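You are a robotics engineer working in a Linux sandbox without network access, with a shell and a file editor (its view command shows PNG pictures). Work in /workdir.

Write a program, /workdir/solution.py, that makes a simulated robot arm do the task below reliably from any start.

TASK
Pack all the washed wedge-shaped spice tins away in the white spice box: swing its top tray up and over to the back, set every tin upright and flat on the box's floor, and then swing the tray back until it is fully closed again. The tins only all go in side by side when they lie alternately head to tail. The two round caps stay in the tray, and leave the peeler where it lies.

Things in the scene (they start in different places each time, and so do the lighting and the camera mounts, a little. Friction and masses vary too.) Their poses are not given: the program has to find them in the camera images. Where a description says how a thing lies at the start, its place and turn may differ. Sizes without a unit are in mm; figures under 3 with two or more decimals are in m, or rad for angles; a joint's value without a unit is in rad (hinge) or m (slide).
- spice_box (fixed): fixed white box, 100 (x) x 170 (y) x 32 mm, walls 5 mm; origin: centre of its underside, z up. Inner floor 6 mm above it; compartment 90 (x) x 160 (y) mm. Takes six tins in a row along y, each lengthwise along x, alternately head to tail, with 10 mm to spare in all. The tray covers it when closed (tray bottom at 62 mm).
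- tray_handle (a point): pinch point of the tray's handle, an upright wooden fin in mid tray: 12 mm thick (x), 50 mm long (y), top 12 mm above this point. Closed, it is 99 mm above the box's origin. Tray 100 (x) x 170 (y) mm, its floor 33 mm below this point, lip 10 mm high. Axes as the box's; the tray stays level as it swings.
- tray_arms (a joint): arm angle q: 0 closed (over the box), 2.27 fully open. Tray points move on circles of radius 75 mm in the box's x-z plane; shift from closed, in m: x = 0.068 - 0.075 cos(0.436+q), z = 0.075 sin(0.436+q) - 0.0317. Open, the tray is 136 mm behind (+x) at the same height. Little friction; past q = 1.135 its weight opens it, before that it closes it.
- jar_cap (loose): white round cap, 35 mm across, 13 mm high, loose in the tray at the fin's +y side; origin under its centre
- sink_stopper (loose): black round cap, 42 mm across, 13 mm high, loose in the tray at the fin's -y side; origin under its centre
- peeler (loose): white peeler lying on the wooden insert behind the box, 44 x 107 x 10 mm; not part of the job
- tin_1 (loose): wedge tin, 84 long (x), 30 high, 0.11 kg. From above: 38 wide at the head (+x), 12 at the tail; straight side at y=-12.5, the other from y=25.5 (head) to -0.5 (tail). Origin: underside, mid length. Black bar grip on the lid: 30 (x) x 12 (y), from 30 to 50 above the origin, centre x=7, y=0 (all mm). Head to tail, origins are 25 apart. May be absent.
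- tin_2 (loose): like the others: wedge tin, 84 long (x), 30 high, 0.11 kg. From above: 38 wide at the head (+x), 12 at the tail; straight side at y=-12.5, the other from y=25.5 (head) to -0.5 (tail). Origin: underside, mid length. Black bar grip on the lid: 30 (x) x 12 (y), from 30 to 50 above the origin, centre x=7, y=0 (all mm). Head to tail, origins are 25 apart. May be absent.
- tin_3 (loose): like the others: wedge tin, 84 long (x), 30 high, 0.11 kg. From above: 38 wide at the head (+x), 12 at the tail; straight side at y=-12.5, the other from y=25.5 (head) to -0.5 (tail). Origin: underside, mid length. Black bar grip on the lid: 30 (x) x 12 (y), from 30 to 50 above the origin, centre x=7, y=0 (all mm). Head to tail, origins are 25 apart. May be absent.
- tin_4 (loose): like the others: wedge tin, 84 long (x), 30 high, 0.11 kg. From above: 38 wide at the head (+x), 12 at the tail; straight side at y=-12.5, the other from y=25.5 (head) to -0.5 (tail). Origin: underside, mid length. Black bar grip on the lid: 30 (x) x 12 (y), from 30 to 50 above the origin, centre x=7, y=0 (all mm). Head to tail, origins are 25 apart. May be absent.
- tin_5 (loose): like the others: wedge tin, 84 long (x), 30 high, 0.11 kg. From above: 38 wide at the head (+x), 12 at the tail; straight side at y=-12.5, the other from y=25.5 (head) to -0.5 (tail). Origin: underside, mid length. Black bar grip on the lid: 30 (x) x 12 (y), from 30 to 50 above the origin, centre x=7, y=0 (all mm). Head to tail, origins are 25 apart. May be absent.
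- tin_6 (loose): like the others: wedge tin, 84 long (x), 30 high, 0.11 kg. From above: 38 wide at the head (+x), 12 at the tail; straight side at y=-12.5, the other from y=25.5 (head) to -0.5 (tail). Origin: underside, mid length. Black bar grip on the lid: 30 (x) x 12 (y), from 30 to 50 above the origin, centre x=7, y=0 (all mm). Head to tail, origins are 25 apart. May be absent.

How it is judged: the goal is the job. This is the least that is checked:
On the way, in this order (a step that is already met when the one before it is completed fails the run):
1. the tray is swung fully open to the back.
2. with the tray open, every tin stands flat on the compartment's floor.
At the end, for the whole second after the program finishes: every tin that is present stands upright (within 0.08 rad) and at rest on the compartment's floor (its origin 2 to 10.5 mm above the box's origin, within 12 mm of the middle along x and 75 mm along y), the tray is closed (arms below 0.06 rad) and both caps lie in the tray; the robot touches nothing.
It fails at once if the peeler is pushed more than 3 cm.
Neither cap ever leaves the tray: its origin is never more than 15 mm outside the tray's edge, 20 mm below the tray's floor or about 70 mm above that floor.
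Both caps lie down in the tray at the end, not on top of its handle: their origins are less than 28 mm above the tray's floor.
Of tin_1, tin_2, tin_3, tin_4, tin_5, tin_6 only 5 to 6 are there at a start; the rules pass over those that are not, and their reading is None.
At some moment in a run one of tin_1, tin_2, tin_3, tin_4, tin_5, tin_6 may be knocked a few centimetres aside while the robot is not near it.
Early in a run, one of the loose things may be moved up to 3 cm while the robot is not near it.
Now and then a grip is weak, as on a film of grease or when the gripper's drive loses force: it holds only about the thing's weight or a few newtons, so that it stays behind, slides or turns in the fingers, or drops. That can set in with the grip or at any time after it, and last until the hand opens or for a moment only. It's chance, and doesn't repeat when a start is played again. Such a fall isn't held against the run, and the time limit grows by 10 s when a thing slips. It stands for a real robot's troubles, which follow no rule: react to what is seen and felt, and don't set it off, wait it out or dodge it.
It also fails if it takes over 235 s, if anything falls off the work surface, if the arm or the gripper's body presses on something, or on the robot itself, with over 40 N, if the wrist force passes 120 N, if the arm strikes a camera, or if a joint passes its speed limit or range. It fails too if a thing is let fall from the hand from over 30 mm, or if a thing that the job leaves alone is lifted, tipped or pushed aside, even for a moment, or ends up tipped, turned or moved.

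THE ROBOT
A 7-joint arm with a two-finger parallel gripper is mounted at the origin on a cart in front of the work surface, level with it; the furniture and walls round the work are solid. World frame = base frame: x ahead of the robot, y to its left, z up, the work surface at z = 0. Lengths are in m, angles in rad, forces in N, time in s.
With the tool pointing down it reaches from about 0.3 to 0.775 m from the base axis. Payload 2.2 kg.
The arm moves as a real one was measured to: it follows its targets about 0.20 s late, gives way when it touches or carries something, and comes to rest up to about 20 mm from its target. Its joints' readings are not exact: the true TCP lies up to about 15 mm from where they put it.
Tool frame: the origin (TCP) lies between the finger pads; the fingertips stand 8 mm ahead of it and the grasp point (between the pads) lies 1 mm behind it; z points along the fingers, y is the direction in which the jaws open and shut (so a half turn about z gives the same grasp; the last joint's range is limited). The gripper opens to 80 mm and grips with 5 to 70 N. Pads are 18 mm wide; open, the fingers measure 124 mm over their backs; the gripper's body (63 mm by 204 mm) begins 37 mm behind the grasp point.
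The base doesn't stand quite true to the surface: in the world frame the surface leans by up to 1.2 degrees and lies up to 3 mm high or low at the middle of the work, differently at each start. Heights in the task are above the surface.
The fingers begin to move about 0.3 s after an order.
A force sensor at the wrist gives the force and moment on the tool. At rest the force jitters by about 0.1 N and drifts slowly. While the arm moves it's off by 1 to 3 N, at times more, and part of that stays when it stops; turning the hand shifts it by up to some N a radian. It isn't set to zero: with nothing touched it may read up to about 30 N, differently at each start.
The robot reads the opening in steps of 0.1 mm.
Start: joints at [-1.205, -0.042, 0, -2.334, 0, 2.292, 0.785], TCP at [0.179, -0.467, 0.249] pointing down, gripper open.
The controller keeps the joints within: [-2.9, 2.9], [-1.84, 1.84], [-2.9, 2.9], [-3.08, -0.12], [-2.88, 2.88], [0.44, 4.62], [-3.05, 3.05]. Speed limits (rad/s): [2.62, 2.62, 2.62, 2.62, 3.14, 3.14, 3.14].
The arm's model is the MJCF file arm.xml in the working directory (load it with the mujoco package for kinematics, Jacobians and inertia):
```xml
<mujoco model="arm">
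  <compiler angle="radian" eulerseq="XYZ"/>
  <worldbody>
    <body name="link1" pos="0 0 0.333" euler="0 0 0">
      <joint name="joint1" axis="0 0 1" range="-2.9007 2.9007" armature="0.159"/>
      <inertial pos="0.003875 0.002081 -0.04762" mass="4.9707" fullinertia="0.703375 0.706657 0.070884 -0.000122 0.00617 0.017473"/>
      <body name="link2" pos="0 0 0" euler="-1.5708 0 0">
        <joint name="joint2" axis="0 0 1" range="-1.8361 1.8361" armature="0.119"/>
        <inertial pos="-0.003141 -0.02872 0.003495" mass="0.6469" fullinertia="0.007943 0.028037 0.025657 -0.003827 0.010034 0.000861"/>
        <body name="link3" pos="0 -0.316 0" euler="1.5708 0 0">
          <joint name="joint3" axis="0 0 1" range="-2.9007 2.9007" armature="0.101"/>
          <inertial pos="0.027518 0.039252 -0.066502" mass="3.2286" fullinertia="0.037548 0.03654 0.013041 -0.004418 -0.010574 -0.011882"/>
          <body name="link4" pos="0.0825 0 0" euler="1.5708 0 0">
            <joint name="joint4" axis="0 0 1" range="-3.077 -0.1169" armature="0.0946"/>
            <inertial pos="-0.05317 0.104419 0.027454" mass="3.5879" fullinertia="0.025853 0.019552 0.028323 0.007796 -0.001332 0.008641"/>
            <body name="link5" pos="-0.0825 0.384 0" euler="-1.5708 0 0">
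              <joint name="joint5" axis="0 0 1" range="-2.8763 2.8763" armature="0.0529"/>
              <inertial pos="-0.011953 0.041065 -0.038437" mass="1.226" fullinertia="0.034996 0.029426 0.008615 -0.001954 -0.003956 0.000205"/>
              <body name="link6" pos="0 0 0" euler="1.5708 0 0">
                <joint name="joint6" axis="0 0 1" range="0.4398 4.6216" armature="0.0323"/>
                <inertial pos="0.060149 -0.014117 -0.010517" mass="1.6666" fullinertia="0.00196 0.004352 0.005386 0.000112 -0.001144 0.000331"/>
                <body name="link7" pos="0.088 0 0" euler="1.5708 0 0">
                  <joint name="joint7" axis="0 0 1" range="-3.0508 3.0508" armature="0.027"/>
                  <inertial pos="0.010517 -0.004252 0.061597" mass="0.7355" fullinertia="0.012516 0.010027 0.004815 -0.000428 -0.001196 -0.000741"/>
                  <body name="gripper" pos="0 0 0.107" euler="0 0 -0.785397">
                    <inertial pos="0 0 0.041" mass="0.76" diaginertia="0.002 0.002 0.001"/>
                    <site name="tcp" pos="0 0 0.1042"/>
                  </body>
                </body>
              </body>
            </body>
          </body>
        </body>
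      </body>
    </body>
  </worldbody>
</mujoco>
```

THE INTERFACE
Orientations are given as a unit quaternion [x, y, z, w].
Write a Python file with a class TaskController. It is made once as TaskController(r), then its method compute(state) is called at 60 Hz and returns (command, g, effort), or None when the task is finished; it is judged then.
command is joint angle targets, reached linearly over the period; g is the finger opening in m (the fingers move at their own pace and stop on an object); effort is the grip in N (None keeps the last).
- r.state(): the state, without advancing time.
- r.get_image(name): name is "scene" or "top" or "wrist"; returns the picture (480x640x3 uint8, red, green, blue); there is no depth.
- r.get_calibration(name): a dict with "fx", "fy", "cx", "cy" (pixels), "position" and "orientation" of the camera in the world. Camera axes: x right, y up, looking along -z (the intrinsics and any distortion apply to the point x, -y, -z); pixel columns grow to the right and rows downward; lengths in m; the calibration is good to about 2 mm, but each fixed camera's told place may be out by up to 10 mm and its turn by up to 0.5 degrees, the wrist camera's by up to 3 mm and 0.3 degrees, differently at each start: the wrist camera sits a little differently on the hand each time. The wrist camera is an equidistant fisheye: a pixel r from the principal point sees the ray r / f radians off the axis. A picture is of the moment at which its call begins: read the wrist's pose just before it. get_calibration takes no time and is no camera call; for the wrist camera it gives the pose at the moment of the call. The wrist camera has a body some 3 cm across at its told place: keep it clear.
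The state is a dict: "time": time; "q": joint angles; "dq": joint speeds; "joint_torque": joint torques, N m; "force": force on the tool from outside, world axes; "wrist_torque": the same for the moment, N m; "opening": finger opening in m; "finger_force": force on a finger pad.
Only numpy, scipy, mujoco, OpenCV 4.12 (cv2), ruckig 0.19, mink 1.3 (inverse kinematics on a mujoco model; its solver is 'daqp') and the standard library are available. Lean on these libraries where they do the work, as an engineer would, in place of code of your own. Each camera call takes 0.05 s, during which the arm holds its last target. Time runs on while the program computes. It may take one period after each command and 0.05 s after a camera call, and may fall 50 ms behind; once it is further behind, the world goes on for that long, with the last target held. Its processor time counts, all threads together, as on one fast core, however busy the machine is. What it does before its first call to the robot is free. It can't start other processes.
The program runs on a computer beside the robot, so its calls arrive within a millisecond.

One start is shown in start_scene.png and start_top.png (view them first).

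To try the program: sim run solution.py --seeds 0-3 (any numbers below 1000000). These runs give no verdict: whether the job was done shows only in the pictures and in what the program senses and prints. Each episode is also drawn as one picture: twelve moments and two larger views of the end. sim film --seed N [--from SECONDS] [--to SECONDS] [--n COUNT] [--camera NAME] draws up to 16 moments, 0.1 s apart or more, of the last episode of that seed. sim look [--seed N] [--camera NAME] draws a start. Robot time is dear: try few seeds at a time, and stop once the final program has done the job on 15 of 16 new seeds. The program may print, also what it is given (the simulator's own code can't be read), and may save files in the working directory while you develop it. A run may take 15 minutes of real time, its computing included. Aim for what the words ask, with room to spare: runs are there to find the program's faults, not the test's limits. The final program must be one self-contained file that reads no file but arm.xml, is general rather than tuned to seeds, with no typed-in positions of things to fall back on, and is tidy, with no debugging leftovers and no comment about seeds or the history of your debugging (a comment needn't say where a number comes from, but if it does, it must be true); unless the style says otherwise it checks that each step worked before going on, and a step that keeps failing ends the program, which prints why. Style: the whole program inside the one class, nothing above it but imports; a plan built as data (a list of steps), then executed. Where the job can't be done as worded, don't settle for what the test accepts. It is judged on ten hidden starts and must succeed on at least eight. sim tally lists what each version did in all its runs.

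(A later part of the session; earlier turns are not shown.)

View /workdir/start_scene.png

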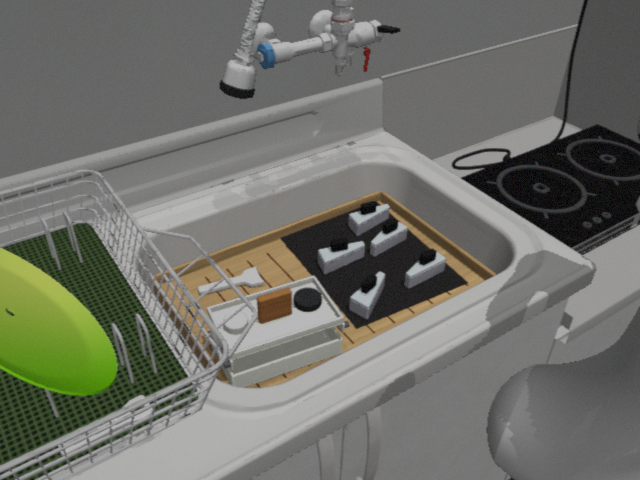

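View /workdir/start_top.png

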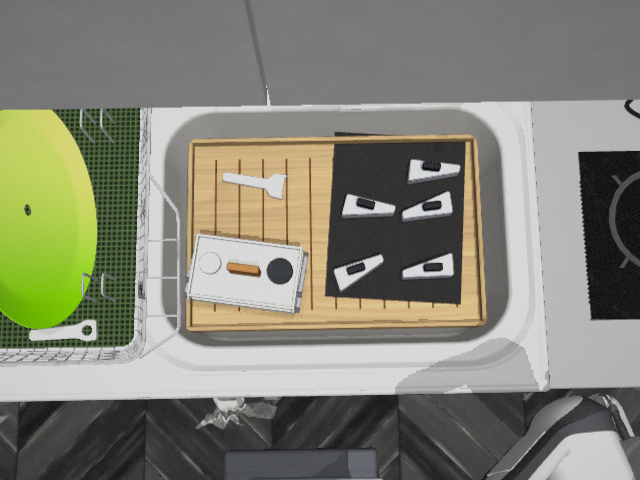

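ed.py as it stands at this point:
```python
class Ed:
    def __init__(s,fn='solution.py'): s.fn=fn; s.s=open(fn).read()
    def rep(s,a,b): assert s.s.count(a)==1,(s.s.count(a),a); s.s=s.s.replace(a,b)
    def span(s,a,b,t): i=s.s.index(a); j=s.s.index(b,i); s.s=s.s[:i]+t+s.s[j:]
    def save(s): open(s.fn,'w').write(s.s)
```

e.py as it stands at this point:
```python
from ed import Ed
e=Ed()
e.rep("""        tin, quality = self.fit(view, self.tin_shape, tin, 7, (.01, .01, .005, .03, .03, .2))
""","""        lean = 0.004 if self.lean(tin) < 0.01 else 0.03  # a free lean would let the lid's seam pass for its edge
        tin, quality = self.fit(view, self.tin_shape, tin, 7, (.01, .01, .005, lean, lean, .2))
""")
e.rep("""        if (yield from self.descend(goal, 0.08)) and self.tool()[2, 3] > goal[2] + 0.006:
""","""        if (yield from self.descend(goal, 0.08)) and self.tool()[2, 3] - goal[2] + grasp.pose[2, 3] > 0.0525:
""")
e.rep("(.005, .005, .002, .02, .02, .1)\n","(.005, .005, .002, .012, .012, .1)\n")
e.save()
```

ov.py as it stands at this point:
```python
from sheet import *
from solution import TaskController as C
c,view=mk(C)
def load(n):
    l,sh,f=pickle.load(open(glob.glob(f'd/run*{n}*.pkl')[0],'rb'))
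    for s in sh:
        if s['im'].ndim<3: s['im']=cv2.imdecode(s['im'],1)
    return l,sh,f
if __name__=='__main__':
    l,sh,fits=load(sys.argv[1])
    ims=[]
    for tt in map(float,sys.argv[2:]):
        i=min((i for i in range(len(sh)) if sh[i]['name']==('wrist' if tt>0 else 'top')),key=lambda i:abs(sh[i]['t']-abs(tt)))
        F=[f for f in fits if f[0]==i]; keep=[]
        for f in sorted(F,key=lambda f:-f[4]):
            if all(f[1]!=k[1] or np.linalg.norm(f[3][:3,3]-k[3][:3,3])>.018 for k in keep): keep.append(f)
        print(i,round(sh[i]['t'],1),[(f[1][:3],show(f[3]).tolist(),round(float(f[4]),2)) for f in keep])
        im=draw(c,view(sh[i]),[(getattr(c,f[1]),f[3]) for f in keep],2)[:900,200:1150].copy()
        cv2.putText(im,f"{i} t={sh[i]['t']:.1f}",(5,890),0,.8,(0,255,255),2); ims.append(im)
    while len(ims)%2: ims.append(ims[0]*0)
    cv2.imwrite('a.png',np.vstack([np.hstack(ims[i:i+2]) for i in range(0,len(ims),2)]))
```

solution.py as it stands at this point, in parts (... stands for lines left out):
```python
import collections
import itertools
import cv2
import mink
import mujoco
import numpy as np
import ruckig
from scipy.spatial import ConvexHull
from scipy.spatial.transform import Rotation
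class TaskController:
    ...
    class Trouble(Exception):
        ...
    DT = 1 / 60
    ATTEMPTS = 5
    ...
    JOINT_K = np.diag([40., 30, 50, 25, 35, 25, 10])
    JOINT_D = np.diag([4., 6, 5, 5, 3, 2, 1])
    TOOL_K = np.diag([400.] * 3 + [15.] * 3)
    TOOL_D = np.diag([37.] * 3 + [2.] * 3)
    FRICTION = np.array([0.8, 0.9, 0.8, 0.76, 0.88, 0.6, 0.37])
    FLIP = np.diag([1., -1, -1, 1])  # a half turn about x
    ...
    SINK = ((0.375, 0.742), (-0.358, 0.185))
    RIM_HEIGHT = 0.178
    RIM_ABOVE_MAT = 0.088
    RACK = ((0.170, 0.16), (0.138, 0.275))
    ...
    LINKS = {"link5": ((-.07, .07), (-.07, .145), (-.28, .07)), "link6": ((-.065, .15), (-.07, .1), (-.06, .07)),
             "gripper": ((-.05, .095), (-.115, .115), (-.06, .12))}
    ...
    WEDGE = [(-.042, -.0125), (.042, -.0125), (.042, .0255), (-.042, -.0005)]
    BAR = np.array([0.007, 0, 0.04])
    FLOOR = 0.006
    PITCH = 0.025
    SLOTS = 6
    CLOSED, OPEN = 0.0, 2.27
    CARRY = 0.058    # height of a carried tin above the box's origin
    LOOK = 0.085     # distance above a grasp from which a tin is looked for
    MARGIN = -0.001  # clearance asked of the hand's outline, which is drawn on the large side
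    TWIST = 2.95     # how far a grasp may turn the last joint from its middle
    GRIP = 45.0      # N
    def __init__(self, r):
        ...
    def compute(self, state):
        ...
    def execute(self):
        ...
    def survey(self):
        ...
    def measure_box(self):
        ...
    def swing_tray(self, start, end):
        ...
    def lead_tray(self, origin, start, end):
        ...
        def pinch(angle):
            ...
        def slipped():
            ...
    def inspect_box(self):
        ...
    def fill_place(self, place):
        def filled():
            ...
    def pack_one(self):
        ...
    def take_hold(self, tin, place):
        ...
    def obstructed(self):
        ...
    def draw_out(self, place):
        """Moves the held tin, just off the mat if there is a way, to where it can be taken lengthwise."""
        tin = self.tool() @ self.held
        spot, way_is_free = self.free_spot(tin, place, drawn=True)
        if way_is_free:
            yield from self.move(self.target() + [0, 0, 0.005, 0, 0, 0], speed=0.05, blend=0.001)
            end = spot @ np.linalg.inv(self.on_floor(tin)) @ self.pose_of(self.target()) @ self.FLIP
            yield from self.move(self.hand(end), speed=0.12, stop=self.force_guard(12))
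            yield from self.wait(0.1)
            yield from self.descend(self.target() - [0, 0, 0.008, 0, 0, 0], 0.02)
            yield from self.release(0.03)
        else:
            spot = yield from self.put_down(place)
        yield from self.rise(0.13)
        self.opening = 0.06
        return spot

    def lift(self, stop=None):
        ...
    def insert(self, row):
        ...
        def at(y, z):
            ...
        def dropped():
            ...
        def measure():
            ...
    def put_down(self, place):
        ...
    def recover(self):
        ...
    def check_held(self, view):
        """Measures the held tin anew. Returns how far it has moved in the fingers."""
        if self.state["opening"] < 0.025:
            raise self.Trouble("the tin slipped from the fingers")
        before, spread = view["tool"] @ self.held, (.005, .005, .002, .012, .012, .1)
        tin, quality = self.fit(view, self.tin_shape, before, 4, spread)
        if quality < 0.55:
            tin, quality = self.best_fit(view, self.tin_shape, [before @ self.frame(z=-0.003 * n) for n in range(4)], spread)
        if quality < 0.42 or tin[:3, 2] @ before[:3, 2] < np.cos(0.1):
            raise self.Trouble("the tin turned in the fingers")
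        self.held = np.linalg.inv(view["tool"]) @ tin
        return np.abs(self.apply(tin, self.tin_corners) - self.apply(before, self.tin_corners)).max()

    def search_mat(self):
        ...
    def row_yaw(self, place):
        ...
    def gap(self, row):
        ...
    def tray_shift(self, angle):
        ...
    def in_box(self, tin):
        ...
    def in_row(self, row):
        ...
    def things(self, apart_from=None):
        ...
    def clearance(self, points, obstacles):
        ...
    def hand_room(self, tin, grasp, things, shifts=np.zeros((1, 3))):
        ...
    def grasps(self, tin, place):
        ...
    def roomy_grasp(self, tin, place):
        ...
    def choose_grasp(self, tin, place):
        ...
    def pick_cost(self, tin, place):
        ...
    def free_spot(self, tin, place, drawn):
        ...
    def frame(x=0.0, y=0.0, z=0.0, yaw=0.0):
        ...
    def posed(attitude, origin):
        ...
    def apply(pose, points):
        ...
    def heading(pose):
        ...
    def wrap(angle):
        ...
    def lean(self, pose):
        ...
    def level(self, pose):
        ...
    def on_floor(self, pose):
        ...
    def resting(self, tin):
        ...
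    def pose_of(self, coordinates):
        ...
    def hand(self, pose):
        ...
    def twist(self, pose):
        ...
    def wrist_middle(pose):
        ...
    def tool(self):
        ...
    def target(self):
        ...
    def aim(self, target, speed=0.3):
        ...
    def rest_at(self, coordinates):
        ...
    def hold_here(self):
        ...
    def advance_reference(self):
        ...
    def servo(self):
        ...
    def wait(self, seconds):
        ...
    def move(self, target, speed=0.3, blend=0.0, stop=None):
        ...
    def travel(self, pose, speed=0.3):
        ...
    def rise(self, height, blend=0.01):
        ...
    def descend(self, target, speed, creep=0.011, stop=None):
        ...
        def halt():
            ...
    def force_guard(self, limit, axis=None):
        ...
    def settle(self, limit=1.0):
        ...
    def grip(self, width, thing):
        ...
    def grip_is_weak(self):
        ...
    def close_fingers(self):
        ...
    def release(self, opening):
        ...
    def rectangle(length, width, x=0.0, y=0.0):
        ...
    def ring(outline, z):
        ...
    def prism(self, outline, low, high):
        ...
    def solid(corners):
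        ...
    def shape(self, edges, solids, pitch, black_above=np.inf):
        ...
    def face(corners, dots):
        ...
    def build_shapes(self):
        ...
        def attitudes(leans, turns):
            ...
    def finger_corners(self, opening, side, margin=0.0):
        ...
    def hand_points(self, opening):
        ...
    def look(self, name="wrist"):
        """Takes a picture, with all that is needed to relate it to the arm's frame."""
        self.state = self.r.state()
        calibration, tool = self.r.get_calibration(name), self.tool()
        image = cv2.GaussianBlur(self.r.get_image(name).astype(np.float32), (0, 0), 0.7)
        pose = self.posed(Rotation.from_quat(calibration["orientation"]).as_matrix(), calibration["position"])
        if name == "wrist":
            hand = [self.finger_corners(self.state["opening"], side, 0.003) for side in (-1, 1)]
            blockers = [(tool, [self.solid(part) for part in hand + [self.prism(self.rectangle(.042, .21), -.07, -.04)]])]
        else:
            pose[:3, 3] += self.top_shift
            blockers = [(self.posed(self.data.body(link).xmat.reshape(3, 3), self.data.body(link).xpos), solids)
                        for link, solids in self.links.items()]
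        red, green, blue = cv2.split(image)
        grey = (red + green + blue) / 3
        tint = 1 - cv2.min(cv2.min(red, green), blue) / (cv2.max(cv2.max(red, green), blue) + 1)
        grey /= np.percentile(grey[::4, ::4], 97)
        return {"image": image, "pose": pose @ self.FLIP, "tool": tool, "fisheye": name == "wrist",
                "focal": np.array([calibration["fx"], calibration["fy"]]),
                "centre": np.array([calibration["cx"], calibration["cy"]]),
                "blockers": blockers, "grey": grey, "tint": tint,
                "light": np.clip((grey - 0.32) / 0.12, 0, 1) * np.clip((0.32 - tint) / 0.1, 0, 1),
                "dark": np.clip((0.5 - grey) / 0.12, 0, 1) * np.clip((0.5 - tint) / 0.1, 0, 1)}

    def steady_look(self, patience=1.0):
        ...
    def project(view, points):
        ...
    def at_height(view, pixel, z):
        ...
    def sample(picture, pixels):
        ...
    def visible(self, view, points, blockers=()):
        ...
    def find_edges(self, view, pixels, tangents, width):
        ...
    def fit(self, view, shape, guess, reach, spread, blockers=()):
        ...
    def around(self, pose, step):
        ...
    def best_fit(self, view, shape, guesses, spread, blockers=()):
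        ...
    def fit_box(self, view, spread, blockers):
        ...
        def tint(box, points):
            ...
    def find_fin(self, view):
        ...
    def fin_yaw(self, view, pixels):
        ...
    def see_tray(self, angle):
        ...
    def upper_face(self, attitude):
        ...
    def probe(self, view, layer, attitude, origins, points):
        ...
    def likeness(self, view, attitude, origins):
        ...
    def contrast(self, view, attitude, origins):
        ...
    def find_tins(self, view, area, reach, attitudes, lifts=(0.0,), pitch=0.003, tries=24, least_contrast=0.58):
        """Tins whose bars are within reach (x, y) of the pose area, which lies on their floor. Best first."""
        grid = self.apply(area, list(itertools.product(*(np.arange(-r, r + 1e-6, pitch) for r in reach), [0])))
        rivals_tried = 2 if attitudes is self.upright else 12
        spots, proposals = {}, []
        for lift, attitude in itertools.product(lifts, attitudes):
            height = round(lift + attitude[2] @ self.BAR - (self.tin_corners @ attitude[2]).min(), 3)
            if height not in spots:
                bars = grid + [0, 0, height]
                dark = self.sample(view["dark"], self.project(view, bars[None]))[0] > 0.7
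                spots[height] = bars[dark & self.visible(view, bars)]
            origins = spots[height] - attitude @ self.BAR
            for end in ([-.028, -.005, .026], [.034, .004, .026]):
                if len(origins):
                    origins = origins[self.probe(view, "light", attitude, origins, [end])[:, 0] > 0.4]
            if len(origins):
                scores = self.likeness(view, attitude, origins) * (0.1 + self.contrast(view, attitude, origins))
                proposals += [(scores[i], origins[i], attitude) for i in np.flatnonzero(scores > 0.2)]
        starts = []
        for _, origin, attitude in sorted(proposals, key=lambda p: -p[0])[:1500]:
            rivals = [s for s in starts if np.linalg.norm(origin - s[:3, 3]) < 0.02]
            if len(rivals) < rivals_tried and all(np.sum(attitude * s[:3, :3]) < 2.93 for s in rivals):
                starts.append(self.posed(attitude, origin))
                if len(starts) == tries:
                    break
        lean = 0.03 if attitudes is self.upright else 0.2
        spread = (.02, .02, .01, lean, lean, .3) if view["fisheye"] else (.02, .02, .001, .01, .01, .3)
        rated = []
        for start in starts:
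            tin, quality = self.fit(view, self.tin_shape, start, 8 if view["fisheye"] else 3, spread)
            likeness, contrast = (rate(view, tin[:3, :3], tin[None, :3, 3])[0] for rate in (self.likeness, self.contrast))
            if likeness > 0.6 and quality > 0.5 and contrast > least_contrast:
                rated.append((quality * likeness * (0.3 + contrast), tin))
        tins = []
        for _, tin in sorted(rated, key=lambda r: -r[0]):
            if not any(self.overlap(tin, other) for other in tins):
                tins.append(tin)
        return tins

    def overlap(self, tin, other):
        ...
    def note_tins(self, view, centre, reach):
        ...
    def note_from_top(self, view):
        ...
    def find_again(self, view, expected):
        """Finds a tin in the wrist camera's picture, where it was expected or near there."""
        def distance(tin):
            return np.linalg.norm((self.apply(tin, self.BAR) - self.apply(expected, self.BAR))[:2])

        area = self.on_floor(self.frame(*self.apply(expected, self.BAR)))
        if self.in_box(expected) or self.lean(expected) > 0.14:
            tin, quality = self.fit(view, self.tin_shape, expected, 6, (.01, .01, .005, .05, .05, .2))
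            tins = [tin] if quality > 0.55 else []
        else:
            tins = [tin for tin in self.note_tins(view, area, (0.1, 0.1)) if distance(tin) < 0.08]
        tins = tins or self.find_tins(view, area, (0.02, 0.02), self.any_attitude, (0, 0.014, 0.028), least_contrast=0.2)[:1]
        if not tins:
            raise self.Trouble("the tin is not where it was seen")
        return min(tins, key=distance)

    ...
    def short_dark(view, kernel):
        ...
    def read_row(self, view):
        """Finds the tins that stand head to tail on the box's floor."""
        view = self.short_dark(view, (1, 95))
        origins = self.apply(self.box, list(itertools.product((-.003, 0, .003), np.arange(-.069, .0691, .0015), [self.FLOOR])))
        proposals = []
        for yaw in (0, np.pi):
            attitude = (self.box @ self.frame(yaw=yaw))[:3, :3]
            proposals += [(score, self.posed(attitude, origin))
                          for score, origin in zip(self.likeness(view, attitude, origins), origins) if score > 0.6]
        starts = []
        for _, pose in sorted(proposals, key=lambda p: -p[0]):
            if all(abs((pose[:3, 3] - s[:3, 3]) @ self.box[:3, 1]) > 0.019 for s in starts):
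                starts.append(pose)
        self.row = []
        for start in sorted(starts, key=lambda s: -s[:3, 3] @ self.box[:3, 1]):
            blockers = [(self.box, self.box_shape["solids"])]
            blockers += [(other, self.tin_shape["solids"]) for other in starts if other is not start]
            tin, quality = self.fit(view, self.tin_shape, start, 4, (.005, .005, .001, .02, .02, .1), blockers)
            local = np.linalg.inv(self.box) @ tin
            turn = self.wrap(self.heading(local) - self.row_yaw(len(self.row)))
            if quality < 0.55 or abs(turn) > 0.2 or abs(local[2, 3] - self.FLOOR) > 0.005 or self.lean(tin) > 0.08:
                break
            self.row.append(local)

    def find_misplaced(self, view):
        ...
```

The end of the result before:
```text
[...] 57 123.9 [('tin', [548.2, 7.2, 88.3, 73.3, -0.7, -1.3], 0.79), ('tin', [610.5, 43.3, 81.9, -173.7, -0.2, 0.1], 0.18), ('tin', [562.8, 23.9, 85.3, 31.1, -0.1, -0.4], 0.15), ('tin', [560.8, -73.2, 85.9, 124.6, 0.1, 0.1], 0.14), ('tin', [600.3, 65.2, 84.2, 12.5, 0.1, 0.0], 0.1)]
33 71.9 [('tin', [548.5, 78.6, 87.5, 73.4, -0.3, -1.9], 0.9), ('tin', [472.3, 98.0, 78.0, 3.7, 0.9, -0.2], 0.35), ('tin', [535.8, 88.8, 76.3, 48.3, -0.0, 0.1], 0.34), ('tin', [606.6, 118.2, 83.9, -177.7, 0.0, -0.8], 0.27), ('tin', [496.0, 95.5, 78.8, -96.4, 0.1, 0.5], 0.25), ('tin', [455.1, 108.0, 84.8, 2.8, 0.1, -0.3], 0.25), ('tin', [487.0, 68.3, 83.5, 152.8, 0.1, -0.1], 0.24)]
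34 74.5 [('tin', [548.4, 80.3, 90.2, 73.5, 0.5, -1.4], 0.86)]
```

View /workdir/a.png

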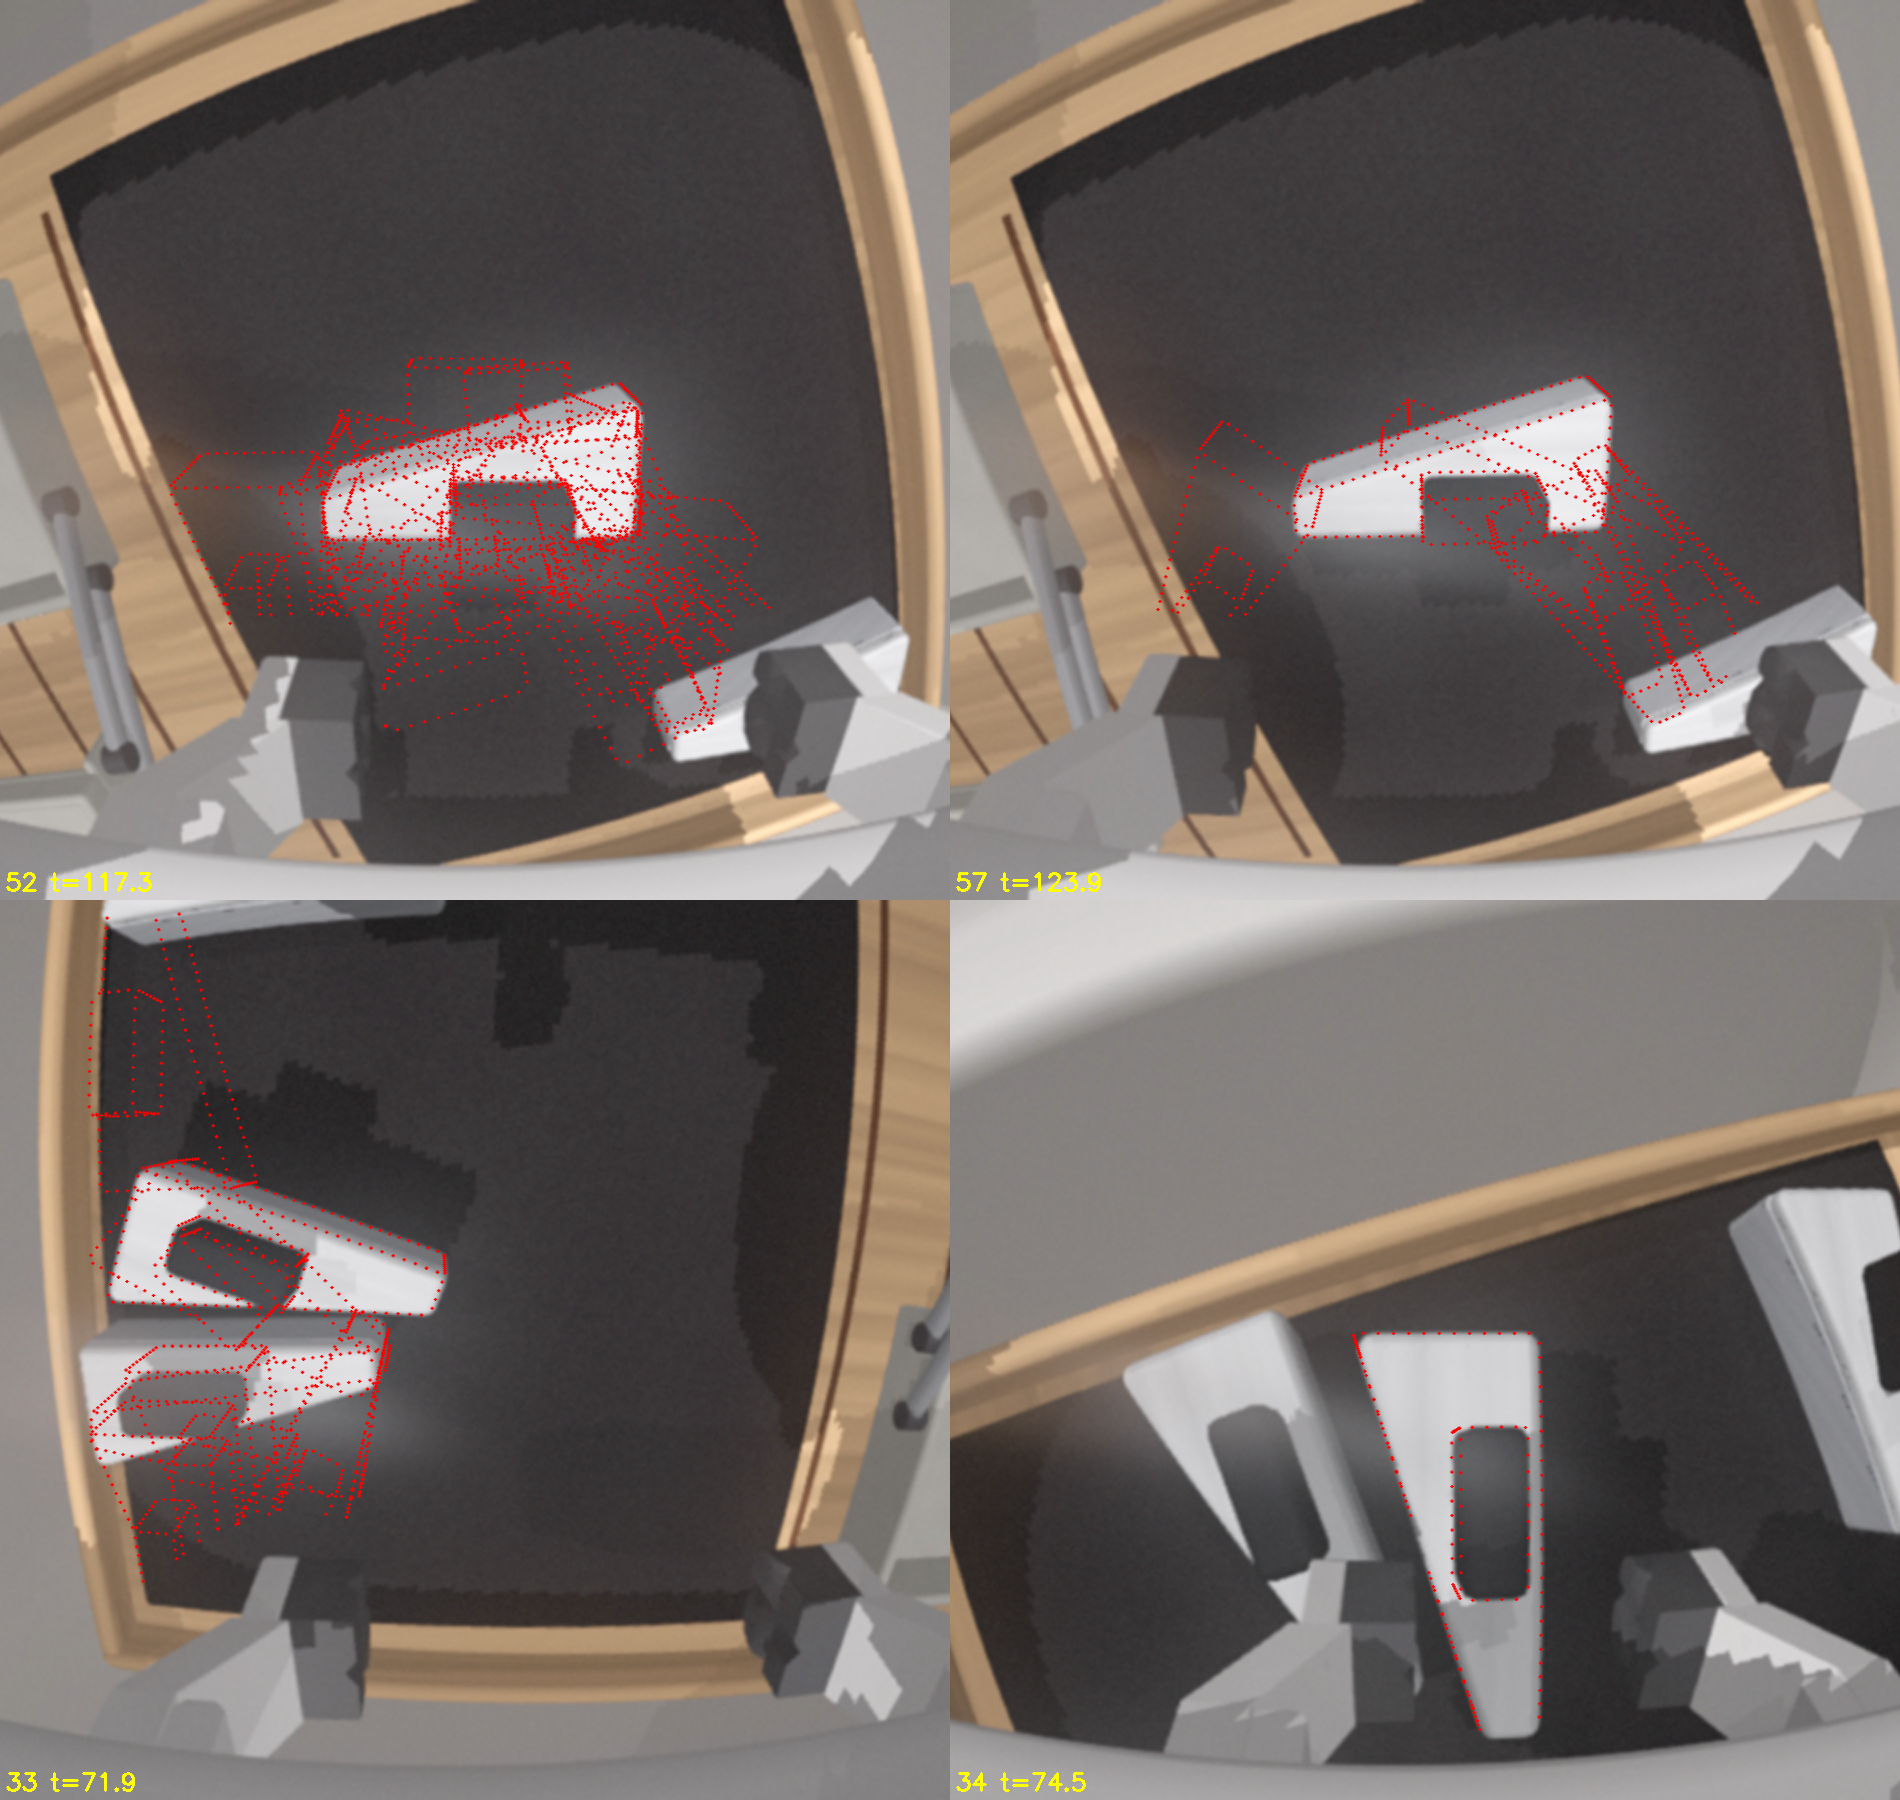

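```bash
cd /workdir; cp solution.py v2.py; cat > e.py <<'EOF'
from ed import Ed
e=Ed()
e.rep("""        grey /= np.percentile(grey[::4, ::4], 97)
""","""        grey /= np.percentile(grey[::4, ::4], 97)
        black = np.clip((0.5 - grey) / 0.12, 0, 1) * np.clip((0.5 - tint) / 0.1, 0, 1)
        # Glare turns a black bar grey, but it stays darker than the lid beside it.
        brightest = cv2.dilate(grey, np.ones((61, 61) if name == "wrist" else (21, 21), np.uint8))
        greyed = np.clip((0.78 * brightest - grey) / 0.12, 0, 1) * np.clip((0.22 - tint) / 0.08, 0, 1)
""")
e.rep('''"dark": np.clip((0.5 - grey) / 0.12, 0, 1) * np.clip((0.5 - tint) / 0.1, 0, 1)}''','''"dark": np.maximum(black, 0.75 * greyed)}''')
e.rep("""            if quality < 0.55 or abs(turn) > 0.2 or abs(local[2, 3] - self.FLOOR) > 0.005 or self.lean(tin) > 0.08:
                break
""","""            if quality < 0.55:
                continue
            if abs(turn) > 0.2 or abs(local[2, 3] - self.FLOOR) > 0.005 or self.lean(tin) > 0.08:
                break
""")
e.rep("""            yield from self.move(self.hand(end), speed=0.12, stop=self.force_guard(12))
            yield from self.wait(0.1)
            yield from self.descend(self.target() - [0, 0, 0.008, 0, 0, 0], 0.02)
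""","""            blocked = self.force_guard(12)
            yield from self.move(self.hand(end), speed=0.12, stop=lambda: blocked() or self.grip_is_weak())
            yield from self.wait(0.1)
            yield from self.descend(self.target() - [0, 0, 0.008, 0, 0, 0], 0.02)
            spot = self.on_floor(self.tool() @ self.held)
""")
e.save()
EOF
python e.py; cat > gl.py <<'EOF'
from ov import *
import v2,collections,time
c2,view2=mk(v2.TaskController)
rng=np.random.default_rng(1)
def glare(s,px):
    y,x=np.mgrid[:480,:640]; b=np.exp(-((x-px[0])**2+(y-px[1])**2)/(2*(35 if s['name']=='wrist' else 80)**2))[...,None]
    im=s['im'].astype(float); top=np.percentile(im,97)*1.08
    return {**s,'im':np.uint8(np.where(im<top,top-(top-im)*(1-.42*b),im))}
S=collections.Counter()
for n in sys.argv[1:]:
    log,sh,fits=load(n+'_')
    by=collections.defaultdict(list)
    for f in fits: by[f[0]].append(f)
    box=None
    for i in sorted(by):
        B=[f for f in by[i] if f[1]=='box_shape']; s=sh[i]
        if B and s['op']>.05:
            box=B[-1][3]; c.box=c2.box=box; c.row=[];c2.row=[]
            c2.read_row(view2(s)); c.read_row(view(s)); ref=c2.row
            same=lambda a,b:len(a)==len(b) and all(np.abs(x-y)[:3,3].max()<.003 for x,y in zip(a,b))
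            S['row']+=1
            if not same(c.row,ref): S['row diff']+=1; print(n,'%.1f row'%s['t'],[round(t[1,3]*1000) for t in ref],[round(t[1,3]*1000) for t in c.row])
            if ref:
                g=glare(s,c.project(view(s),c.apply(box@ref[rng.integers(len(ref))],[.007,0,.05])))
                c2.read_row(view2(g)); c.read_row(view(g)); S['grow']+=1; S['grow old ok']+=same(c2.row,ref); S['grow new ok']+=same(c.row,ref)
        elif box is not None and not B and len(by[i])>1 and (s['name']=='top' or s['op']>.04) and by[i][0][1]=='tin_shape':
            best=max(by[i],key=lambda f:f[4])
            if best[4]<.7 or c.in_box(best[3]): continue
            k=s['name']; area=c.on_floor(c.frame(*best[3][:3,3])); reach=(.1,.1) if k=='wrist' else (.16,.12)
            def run(cc,vw,s): return [t for t in cc.find_tins(vw(s),area,reach,cc.upright) if not cc.in_box(t)]
            t=time.time(); a=run(c2,view2,s); S[k+' t old']+=time.time()-t; t=time.time(); b=run(c,view,s); S[k+' t new']+=time.time()-t
            near=lambda t,L:any(np.linalg.norm((t-u)[:2,3])<.008 and t[:3,0]@u[:3,0]>.98 for u in L)
            S[k]+=1; lost=sum(not near(t,b) for t in a); extra=[t for t in b if not near(t,a)]
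            S[k+' lost']+=lost; S[k+' extra']+=len(extra)
            if lost or extra: print(n,'%.1f'%s['t'],k,'lost',lost,'extra',[show(t).tolist() for t in extra])
            if a:
                g=glare(s,c.project(view(s),c.apply(a[0],[.007,0,.05]))); S['g'+k]+=1
                S['g'+k+' old ok']+=near(a[0],run(c2,view2,g)); S['g'+k+' new ok']+=near(a[0],run(c,view,g))
print(sorted((k,round(v,1)) for k,v in S.items()))
EOF
(python gl.py 032 033 034 035 > g1.txt & python gl.py 036 037 038 042 > g2.txt & python gl.py 068 069 071 > g3.txt & python gl.py 023 024 025 028 029 > g4.txt; wait); cat g?.txt
```

```text
032 100.8 top lost 0 extra [[378.8, -157.1, 90.0, 73.6, -0.1, -0.2], [382.4, -278.6, 92.3, 81.2, 0.0, 0.0]]
033 28.8 top lost 0 extra [[586.6, 182.9, 83.3, -175.8, 0.0, 0.0]]
033 45.6 top lost 0 extra [[586.5, 182.9, 83.3, -176.5, 0.0, 0.0]]
033 70.4 top lost 0 extra [[586.6, 182.8, 83.3, -176.3, 0.0, 0.0]]
034 14.8 top lost 0 extra [[583.1, 205.3, 79.8, -178.6, -0.0, 0.0], [497.7, 205.3, 79.0, -17.4, -0.0, -0.0]]
034 29.6 top lost 0 extra [[583.4, 205.6, 78.4, -178.6, -0.0, 0.0], [454.6, 202.2, 77.3, -11.2, 0.0, -0.0]]
034 41.2 top lost 0 extra [[583.4, 205.6, 78.3, -178.6, -0.0, 0.0], [453.9, 202.0, 77.2, -11.2, 0.0, -0.0]]
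034 57.7 top lost 0 extra [[583.4, 205.5, 78.6, -178.5, -0.0, 0.0], [454.3, 202.3, 77.5, -11.3, 0.0, -0.0]]
034 83.7 top lost 0 extra [[583.3, 205.5, 78.6, -178.5, -0.0, 0.0], [454.6, 202.2, 77.5, -11.1, 0.0, -0.0]]
034 95.1 wrist lost 0 extra [[636.2, 108.4, 73.4, -83.0, -0.3, 0.5]]
034 108.7 top lost 0 extra [[583.2, 205.5, 78.7, -178.6, -0.0, 0.0], [499.0, 205.5, 78.2, -17.3, -0.0, -0.0]]
035 43.9 top lost 0 extra [[520.5, 181.6, 86.1, -17.0, -0.0, -0.0]]
[('grow', 23), ('grow new ok', 23), ('grow old ok', 0), ('gtop', 23), ('gtop new ok', 23), ('gtop old ok', 0), ('gwrist', 32), ('gwrist new ok', 32), ('gwrist old ok', 0), ('row', 27), ('top', 23), ('top extra', 18), ('top lost', 0), ('top t new', 12.4), ('top t old', 6.4), ('wrist', 32), ('wrist extra', 1), ('wrist lost', 0), ('wrist t new', 9.6), ('wrist t old', 7.3)]
036 14.3 top lost 0 extra [[387.9, -230.9, 92.1, 73.2, -0.0, -0.1]]
036 28.3 top lost 1 extra [[388.1, -243.3, 92.1, 73.3, -0.0, -0.1]]
036 44.8 top lost 0 extra [[388.0, -225.7, 91.5, 73.7, -0.0, -0.1]]
036 62.9 top lost 0 extra [[388.0, -225.8, 91.4, 73.7, -0.0, -0.1]]
036 79.2 top lost 0 extra [[388.1, -226.0, 91.1, 73.7, -0.0, -0.1]]
037 112.5 top lost 0 extra [[433.0, 179.5, 77.2, -0.4, 0.0, 0.0], [514.9, 176.1, 76.3, 165.0, 0.0, 0.0]]
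037 126.4 top lost 0 extra [[432.6, 177.7, 76.9, -4.4, -0.0, 0.0]]
038 31.1 wrist lost 0 extra [[447.3, -250.8, 87.5, 80.3, 1.2, -0.4]]
038 64.5 wrist lost 0 extra [[458.8, -345.5, 97.9, -179.5, -0.1, -0.1]]
042 15.2 top lost 0 extra [[551.3, -42.4, 82.5, 94.7, 0.0, -0.0]]
[('grow', 28), ('grow new ok', 27), ('grow old ok', 0), ('gtop', 29), ('gtop new ok', 20), ('gtop old ok', 0), ('gwrist', 36), ('gwrist new ok', 35), ('gwrist old ok', 0), ('row', 33), ('top', 29), ('top extra', 9), ('top lost', 1), ('top t new', 9.6), ('top t old', 6.3), ('wrist', 36), ('wrist extra', 2), ('wrist lost', 0), ('wrist t new', 10.2), ('wrist t old', 6.6)]
071 71.9 wrist lost 0 extra [[513.2, 93.2, 86.1, 93.7, 0.3, -1.1]]
071 117.3 wrist lost 0 extra [[548.2, 7.1, 88.7, 73.3, -0.3, -1.4]]
071 118.6 wrist lost 0 extra [[548.2, 7.2, 88.5, 73.2, -0.4, -1.3]]
071 122.6 wrist lost 0 extra [[548.2, 7.2, 88.3, 73.4, -0.7, -1.3]]
071 123.9 wrist lost 0 extra [[548.2, 7.2, 88.3, 73.3, -0.7, -1.3]]
071 127.8 wrist lost 0 extra [[548.1, 7.2, 88.3, 73.4, -0.7, -1.3]]
071 129.1 wrist lost 0 extra [[548.1, 7.2, 88.4, 73.3, -0.7, -1.3]]
071 133.1 wrist lost 0 extra [[548.1, 7.2, 88.3, 73.3, -0.7, -1.3]]
071 134.4 wrist lost 0 extra [[548.1, 7.2, 88.4, 73.4, -0.7, -1.3]]
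071 138.4 wrist lost 0 extra [[548.1, 7.1, 88.5, 73.4, -0.6, -1.3]]
071 139.7 wrist lost 0 extra [[548.1, 7.1, 88.3, 73.4, -0.6, -1.3]]
[('grow', 24), ('grow new ok', 18), ('grow old ok', 0), ('gtop', 25), ('gtop new ok', 25), ('gtop old ok', 0), ('gwrist', 27), ('gwrist new ok', 27), ('gwrist old ok', 0), ('row', 27), ('top', 25), ('top extra', 0), ('top lost', 0), ('top t new', 10.0), ('top t old', 5.4), ('wrist', 37), ('wrist extra', 11), ('wrist lost', 0), ('wrist t new', 11.8), ('wrist t old', 10.0)]
024 46.1 wrist lost 1 extra []
025 88.4 wrist lost 0 extra [[549.7, -262.3, 83.0, 71.8, -0.2, 0.3]]
025 115.7 wrist lost 0 extra [[550.1, -259.6, 84.0, 71.0, 0.4, -0.7]]
028 14.9 top lost 0 extra [[378.4, 119.2, 77.0, -106.8, -0.0, -0.0]]
028 29.4 top lost 0 extra [[378.4, 119.5, 77.1, -106.7, -0.0, -0.0], [580.1, 181.9, 76.2, -174.9, 0.0, -0.0]]
028 40.2 top lost 0 extra [[378.4, 119.1, 76.8, -106.8, -0.0, -0.0]]
028 42.1 wrist lost 1 extra []
028 55.8 top lost 0 extra [[378.4, 119.6, 76.8, -106.9, -0.0, -0.0]]
028 82.0 top lost 0 extra [[378.3, 119.5, 76.9, -106.7, -0.0, -0.0]]
029 15.3 top lost 0 extra [[521.3, 180.3, 69.6, 163.4, 0.0, -0.0]]
029 46.3 top lost 0 extra [[521.2, 180.2, 70.0, 163.5, 0.0, -0.0]]
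029 48.3 wrist lost 0 extra [[564.0, 63.7, 80.9, -93.6, 1.3, 0.6]]
029 62.1 top lost 0 extra [[521.1, 180.2, 70.1, 163.5, 0.0, -0.0]]
029 86.0 top lost 0 extra [[565.1, 185.2, 70.4, 179.5, 0.0, 0.0]]
029 115.5 top lost 0 extra [[521.2, 180.1, 70.7, 163.5, 0.0, -0.0]]
[('grow', 33), ('grow new ok', 33), ('grow old ok', 0), ('gtop', 33), ('gtop new ok', 32), ('gtop old ok', 0), ('gwrist', 34), ('gwrist new ok', 33), ('gwrist old ok', 0), ('row', 38), ('top', 33), ('top extra', 11), ('top lost', 0), ('top t new', 18.2), ('top t old', 13.7), ('wrist', 35), ('wrist extra', 3), ('wrist lost', 2), ('wrist t new', 11.0), ('wrist t old', 8.4)]
```

```bash
cd /workdir; cat > gl2.py <<'EOF'
exec(open('gl.py').read().split("S=collections")[0])
R=[]
for n in sys.argv[2:]:
    log,sh,fits=load(n+'_')
    by=collections.defaultdict(list)
    for f in fits: by[f[0]].append(f)
    box=None
    for i in sorted(by):
        B=[f for f in by[i] if f[1]=='box_shape']; s=sh[i]
        if B and s['op']>.05: box=B[-1][3]; c.box=c2.box=box
        elif box is not None and not B and len(by[i])>1 and (s['name']=='top' or s['op']>.04) and by[i][0][1]=='tin_shape':
            best=max(by[i],key=lambda f:f[4])
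            if best[4]<.7 or c.in_box(best[3]): continue
            k=s['name']; area=c.on_floor(c.frame(*best[3][:3,3])); reach=(.1,.1) if k=='wrist' else (.16,.12)
            def run(cc,v): return [t for t in cc.find_tins(v,area,reach,cc.upright) if not cc.in_box(t)]
            def rate(v,t): return [c.fit(v,c.tin_shape,t,2,(.001,)*6)[1]]+[r(v,t[:3,:3],t[None,:3,3])[0] for r in (c.likeness,c.contrast)]
            near=lambda t,L:any(np.linalg.norm((t-u)[:2,3])<.008 and t[:3,0]@u[:3,0]>.98 for u in L)
            v=view(s); a=run(c2,view2(s)); b=run(c,v)
            for t in a: R.append((k,'true',n,s['t'],*rate(v,t)))
            for t in b:
                if not near(t,a): R.append((k,'extra',n,s['t'],*rate(v,t)))
            if a:
                g=view(glare(s,c.project(v,c.apply(a[0],[.007,0,.05])))); R.append((k,'glare',n,s['t'],*rate(g,a[0])))
pickle.dump(R,open(sys.argv[1],'wb'))
EOF
(python gl2.py r1.pk 032 033 034 035 & python gl2.py r2.pk 036 037 038 042 & python gl2.py r3.pk 068 069 071 & python gl2.py r4.pk 023 024 025 028 029; wait); python - <<'EOF'
import pickle,numpy as np
R=sum((pickle.load(open(f'r{i}.pk','rb')) for i in (1,2,3,4)),[])
for k in ('top','wrist'):
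    for kind in ('true','glare'):
        A=np.array([r[4:] for r in R if r[:2]==(k,kind)]); print(k,kind,len(A),'q,like,contrast pct 0/2/10/50\n',np.percentile(A,[0,2,10,50],axis=0).T.round(2))
    print([(r[2],round(r[3]),*np.round(r[4:],2).tolist()) for r in R if r[:2]==(k,'extra')])
    print('weak trues',[(r[2],round(r[3]),*np.round(r[4:],2).tolist()) for r in R if r[:2]==(k,'true') and r[5]<.77 and r[4]<.7])
EOF
```

```text
top true 264 q,like,contrast pct 0/2/10/50
 [[0.61 0.68 0.76 0.9 ]
 [0.84 0.87 0.9  0.93]
 [0.68 0.7  0.81 0.85]]
top glare 110 q,like,contrast pct 0/2/10/50
 [[0.7  0.74 0.85 0.93]
 [0.43 0.59 0.6  0.65]
 [0.57 0.64 0.72 0.76]]
[('032', 101, 0.79, 0.61, 0.6), ('032', 101, 0.52, 0.63, 0.63), ('033', 29, 0.54, 0.73, 0.62), ('033', 46, 0.56, 0.74, 0.64), ('033', 70, 0.53, 0.74, 0.63), ('034', 15, 0.55, 0.75, 0.7), ('034', 15, 0.52, 0.75, 0.6), ('034', 30, 0.57, 0.75, 0.7), ('034', 30, 0.6, 0.75, 0.61), ('034', 41, 0.55, 0.75, 0.7), ('034', 41, 0.54, 0.75, 0.63), ('034', 58, 0.55, 0.75, 0.7), ('034', 58, 0.53, 0.75, 0.61), ('034', 84, 0.56, 0.75, 0.7), ('034', 84, 0.55, 0.75, 0.61), ('034', 109, 0.55, 0.75, 0.7), ('034', 109, 0.55, 0.75, 0.62), ('035', 44, 0.55, 0.69, 0.58), ('036', 14, 0.75, 0.62, 0.59), ('036', 28, 0.76, 0.65, 0.58), ('036', 45, 0.76, 0.61, 0.59), ('036', 63, 0.78, 0.61, 0.6), ('036', 79, 0.78, 0.61, 0.6), ('037', 112, 0.72, 0.74, 0.65), ('037', 112, 0.54, 0.7, 0.59), ('037', 126, 0.54, 0.73, 0.64), ('042', 15, 0.96, 0.93, 0.8), ('028', 15, 0.65, 0.66, 0.59), ('028', 29, 0.69, 0.66, 0.58), ('028', 29, 0.59, 0.64, 0.61), ('028', 40, 0.66, 0.67, 0.59), ('028', 56, 0.65, 0.66, 0.59), ('028', 82, 0.62, 0.66, 0.59), ('029', 15, 0.61, 0.72, 0.61), ('029', 46, 0.62, 0.72, 0.62), ('029', 62, 0.6, 0.72, 0.61), ('029', 86, 0.54, 0.74, 0.63), ('029', 115, 0.61, 0.72, 0.61)]
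weak trues []
wrist true 202 q,like,contrast pct 0/2/10/50
 [[0.64 0.68 0.75 0.86]
 [0.67 0.77 0.9  1.  ]
 [0.63 0.65 0.72 0.78]]
wrist glare 129 q,like,contrast pct 0/2/10/50
 [[0.73 0.76 0.8  0.87]
 [0.7  0.72 0.75 0.76]
 [0.61 0.69 0.72 0.78]]
[('034', 95, 0.77, 0.6, 0.78), ('038', 31, 0.89, 1.0, 0.77), ('038', 65, 0.72, 0.65, 0.59), ('071', 72, 0.78, 0.75, 0.79), ('071', 117, 0.84, 0.75, 0.74), ('071', 119, 0.83, 0.75, 0.74), ('071', 123, 0.83, 0.75, 0.72), ('071', 124, 0.83, 0.75, 0.73), ('071', 128, 0.83, 0.75, 0.72), ('071', 129, 0.83, 0.75, 0.72), ('071', 133, 0.83, 0.75, 0.73), ('071', 134, 0.83, 0.75, 0.72), ('071', 138, 0.83, 0.75, 0.73), ('071', 140, 0.84, 0.75, 0.73), ('025', 88, 0.58, 0.61, 0.63), ('025', 116, 0.9, 0.99, 0.8), ('029', 48, 0.76, 0.85, 0.74)]
weak trues [('032', 51, 0.68, 0.69, 0.8), ('035', 64, 0.66, 0.67, 0.84), ('024', 46, 0.69, 0.75, 0.71)]
```

```bash
cd /workdir; cat > e.py <<'EOF'
from ed import Ed
e=Ed()
e.rep("""            if likeness > 0.6 and quality > 0.5 and contrast > least_contrast:
""","""            strict = likeness < 0.76  # a bar that is only grey needs clearer edges to count
            if likeness > 0.55 and quality > 0.5 + 0.15 * strict and contrast > least_contrast + 0.1 * strict:
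""")
e.span("""        if self.in_box(expected) or self.lean(expected) > 0.14:
            tin, quality""","""        if not tins:
            raise self.Trouble("the tin is not where""","""        tins = []
        if not self.in_box(expected) and self.lean(expected) < 0.14:
            tins = [tin for tin in self.note_tins(view, area, (0.1, 0.1)) if distance(tin) < 0.08]
        if not tins:
            tin, quality = self.fit(view, self.tin_shape, expected, 6, (.01, .01, .005, .05, .05, .2))
            tins = [tin] if quality > 0.55 else []
        tins = tins or self.find_tins(view, area, (0.02, 0.02), self.any_attitude, (0, 0.014, 0.028), least_contrast=0.2)[:1]
""")
e.save()
EOF
python e.py; (python gl.py 032 033 034 035 > g1.txt & python gl.py 036 037 038 042 > g2.txt & python gl.py 068 069 071 > g3.txt & python gl.py 023 024 025 028 029 > g4.txt; wait); cat g?.txt | grep -v "^071"
cat > sv.py <<'EOF'
from ov import *
import v2
for C_ in (v2.TaskController,C):
  out=[]
  for n in list(range(43,68))+[13,14,15,16,17,23,24,25,27,28,29,32,33,34,35,36,38,40,41,69,71]:
    log,sh,f=load('%03d_'%n); cc,vw=mk(C_); vw(sh[0]); cc.state=cc.r.state()
    try: list(cc.survey()); out.append(len(cc.outside))
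    except Exception as e: out.append(str(e))
  print(out)
EOF
python sv.py
cat > mis.py <<'EOF'
from ov import *
for n,t in (('040',28.4),('040',31),('041',27.5),('041',29.7)):
    log,sh,f=load(n+'_'); i=min((i for i in range(len(sh)) if sh[i]['name']=='wrist'),key=lambda i:abs(sh[i]['t']-t))
    c.box=[x for x in f if x[1]=='box_shape' and x[0]==i][-1][3]; c.outside=[]; v=view(sh[i]); c.read_row(v); m=c.find_misplaced(v)
    print(n,len(c.row),None if m is None else show(np.linalg.inv(c.box)@m))
# views in which nothing is misplaced
import collections
for n in ('034','037','071','069','028','017','018','019'):
    log,sh,f=load(n+'_'); B={x[0]:x[3] for x in f if x[1]=='box_shape' and sh[x[0]]['op']>.05}; o=[]
    for i,b in B.items():
        c.box=b; c.outside=[]; v=view(sh[i]); c.read_row(v); m=c.find_misplaced(v); o.append((len(c.row),None if m is None else show(np.linalg.inv(b)@m).tolist()))
    print(n,o)
EOF
python mis.py
```

```text
034 95.1 wrist lost 0 extra [[636.2, 108.4, 73.4, -83.0, -0.3, 0.5]]
[('grow', 23), ('grow new ok', 23), ('grow old ok', 0), ('gtop', 23), ('gtop new ok', 23), ('gtop old ok', 0), ('gwrist', 32), ('gwrist new ok', 32), ('gwrist old ok', 0), ('row', 27), ('top', 23), ('top extra', 0), ('top lost', 0), ('top t new', 12.3), ('top t old', 6.3), ('wrist', 32), ('wrist extra', 1), ('wrist lost', 0), ('wrist t new', 9.8), ('wrist t old', 7.5)]
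036 28.3 top lost 1 extra []
038 31.1 wrist lost 0 extra [[447.3, -250.8, 87.5, 80.3, 1.2, -0.4]]
042 15.2 top lost 0 extra [[551.3, -42.4, 82.5, 94.7, 0.0, -0.0]]
[('grow', 28), ('grow new ok', 27), ('grow old ok', 0), ('gtop', 29), ('gtop new ok', 28), ('gtop old ok', 0), ('gwrist', 36), ('gwrist new ok', 35), ('gwrist old ok', 0), ('row', 33), ('top', 29), ('top extra', 1), ('top lost', 1), ('top t new', 9.7), ('top t old', 6.3), ('wrist', 36), ('wrist extra', 1), ('wrist lost', 0), ('wrist t new', 10.3), ('wrist t old', 6.6)]
[('grow', 24), ('grow new ok', 18), ('grow old ok', 0), ('gtop', 25), ('gtop new ok', 25), ('gtop old ok', 0), ('gwrist', 27), ('gwrist new ok', 27), ('gwrist old ok', 0), ('row', 27), ('top', 25), ('top extra', 0), ('top lost', 0), ('top t new', 10.1), ('top t old', 5.6), ('wrist', 37), ('wrist extra', 11), ('wrist lost', 0), ('wrist t new', 11.9), ('wrist t old', 10.1)]
024 46.1 wrist lost 1 extra []
025 115.7 wrist lost 0 extra [[550.1, -259.6, 84.0, 71.0, 0.4, -0.7]]
028 42.1 wrist lost 1 extra []
029 48.3 wrist lost 0 extra [[564.0, 63.7, 80.9, -93.6, 1.3, 0.6]]
[('grow', 33), ('grow new ok', 33), ('grow old ok', 0), ('gtop', 33), ('gtop new ok', 27), ('gtop old ok', 0), ('gwrist', 34), ('gwrist new ok', 32), ('gwrist old ok', 0), ('row', 38), ('top', 33), ('top extra', 0), ('top lost', 0), ('top t new', 18.5), ('top t old', 13.9), ('wrist', 35), ('wrist extra', 2), ('wrist lost', 2), ('wrist t new', 11.1), ('wrist t old', 8.6)]
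[6, 6, 5, 5, 6, 6, 5, 5, 5, 6, 5, 6, 6, 6, 6, 6, 6, 5, 5, 6, 4, 6, 6, 5, 5, 6, 5, 5, 6, 6, 5, 6, 6, 6, 5, 6, 6, 5, 5, 6, 6, 6, 5, 6, 6, 6]
[6, 6, 5, 5, 6, 6, 5, 5, 5, 6, 5, 6, 6, 6, 6, 6, 6, 5, 6, 6, 5, 6, 6, 5, 5, 6, 5, 5, 6, 6, 5, 6, 6, 6, 5, 6, 6, 5, 5, 6, 6, 6, 5, 6, 6, 6]
040 0 [  -7.   -17.8   20.4 -143.2  -15.8  -91.2]
040 0 [  -7.3  -17.7   19.1 -143.2  -16.   -90.5]
041 0 [  -5.6  -18.4   25.1 -155.6   -9.1  -90.4]
041 0 [  -5.7  -18.6   26.  -155.5  -10.   -90.9]
034 [(0, None), (1, None), (1, None), (2, None), (3, None), (4, None), (5, None)]
037 [(0, None), (1, None), (2, None), (3, None), (4, None), (4, None), (5, None), (6, None)]
071 [(0, None), (1, None), (2, None), (3, None), (3, None), (4, None), (4, None), (4, None), (4, None), (4, None), (4, None)]
069 [(0, None), (1, None), (2, None), (3, None), (4, None), (5, None), (5, None), (6, None)]
028 [(0, None), (1, [-40.9, -44.2, 20.3, -88.9, -4.0, -24.8]), (1, None), (2, None), (3, None), (4, None), (5, None)]
017 [(0, None), (1, None), (2, None), (3, None), (3, None), (3, None), (3, None), (4, None), (5, [60.1, 82.4, 43.0, 176.4, 3.7, -33.4]), (6, None)]
018 [(0, None), (0, None), (1, None), (1, [9.4, -65.9, 24.6, 25.0, -15.8, -78.9]), (1, [9.5, -65.6, 23.8, 25.0, -15.9, -78.3]), (1, [9.5, -66.2, 25.3, 25.1, -16.0, -80.1]), (1, [9.5, -65.8, 24.7, 25.1, -15.9, -79.0]), (1, [13.7, -63.3, 14.2, -161.9, 1.0, 82.8]), (1, [13.7, -62.3, 14.2, -163.5, -1.2, 78.5]), (1, [9.5, -65.8, 24.5, 25.0, -15.7, -78.9])]
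019 [(0, None), (1, None), (2, None), (3, None), (3, None), (4, None), (4, None), (4, None), (5, None)]
```

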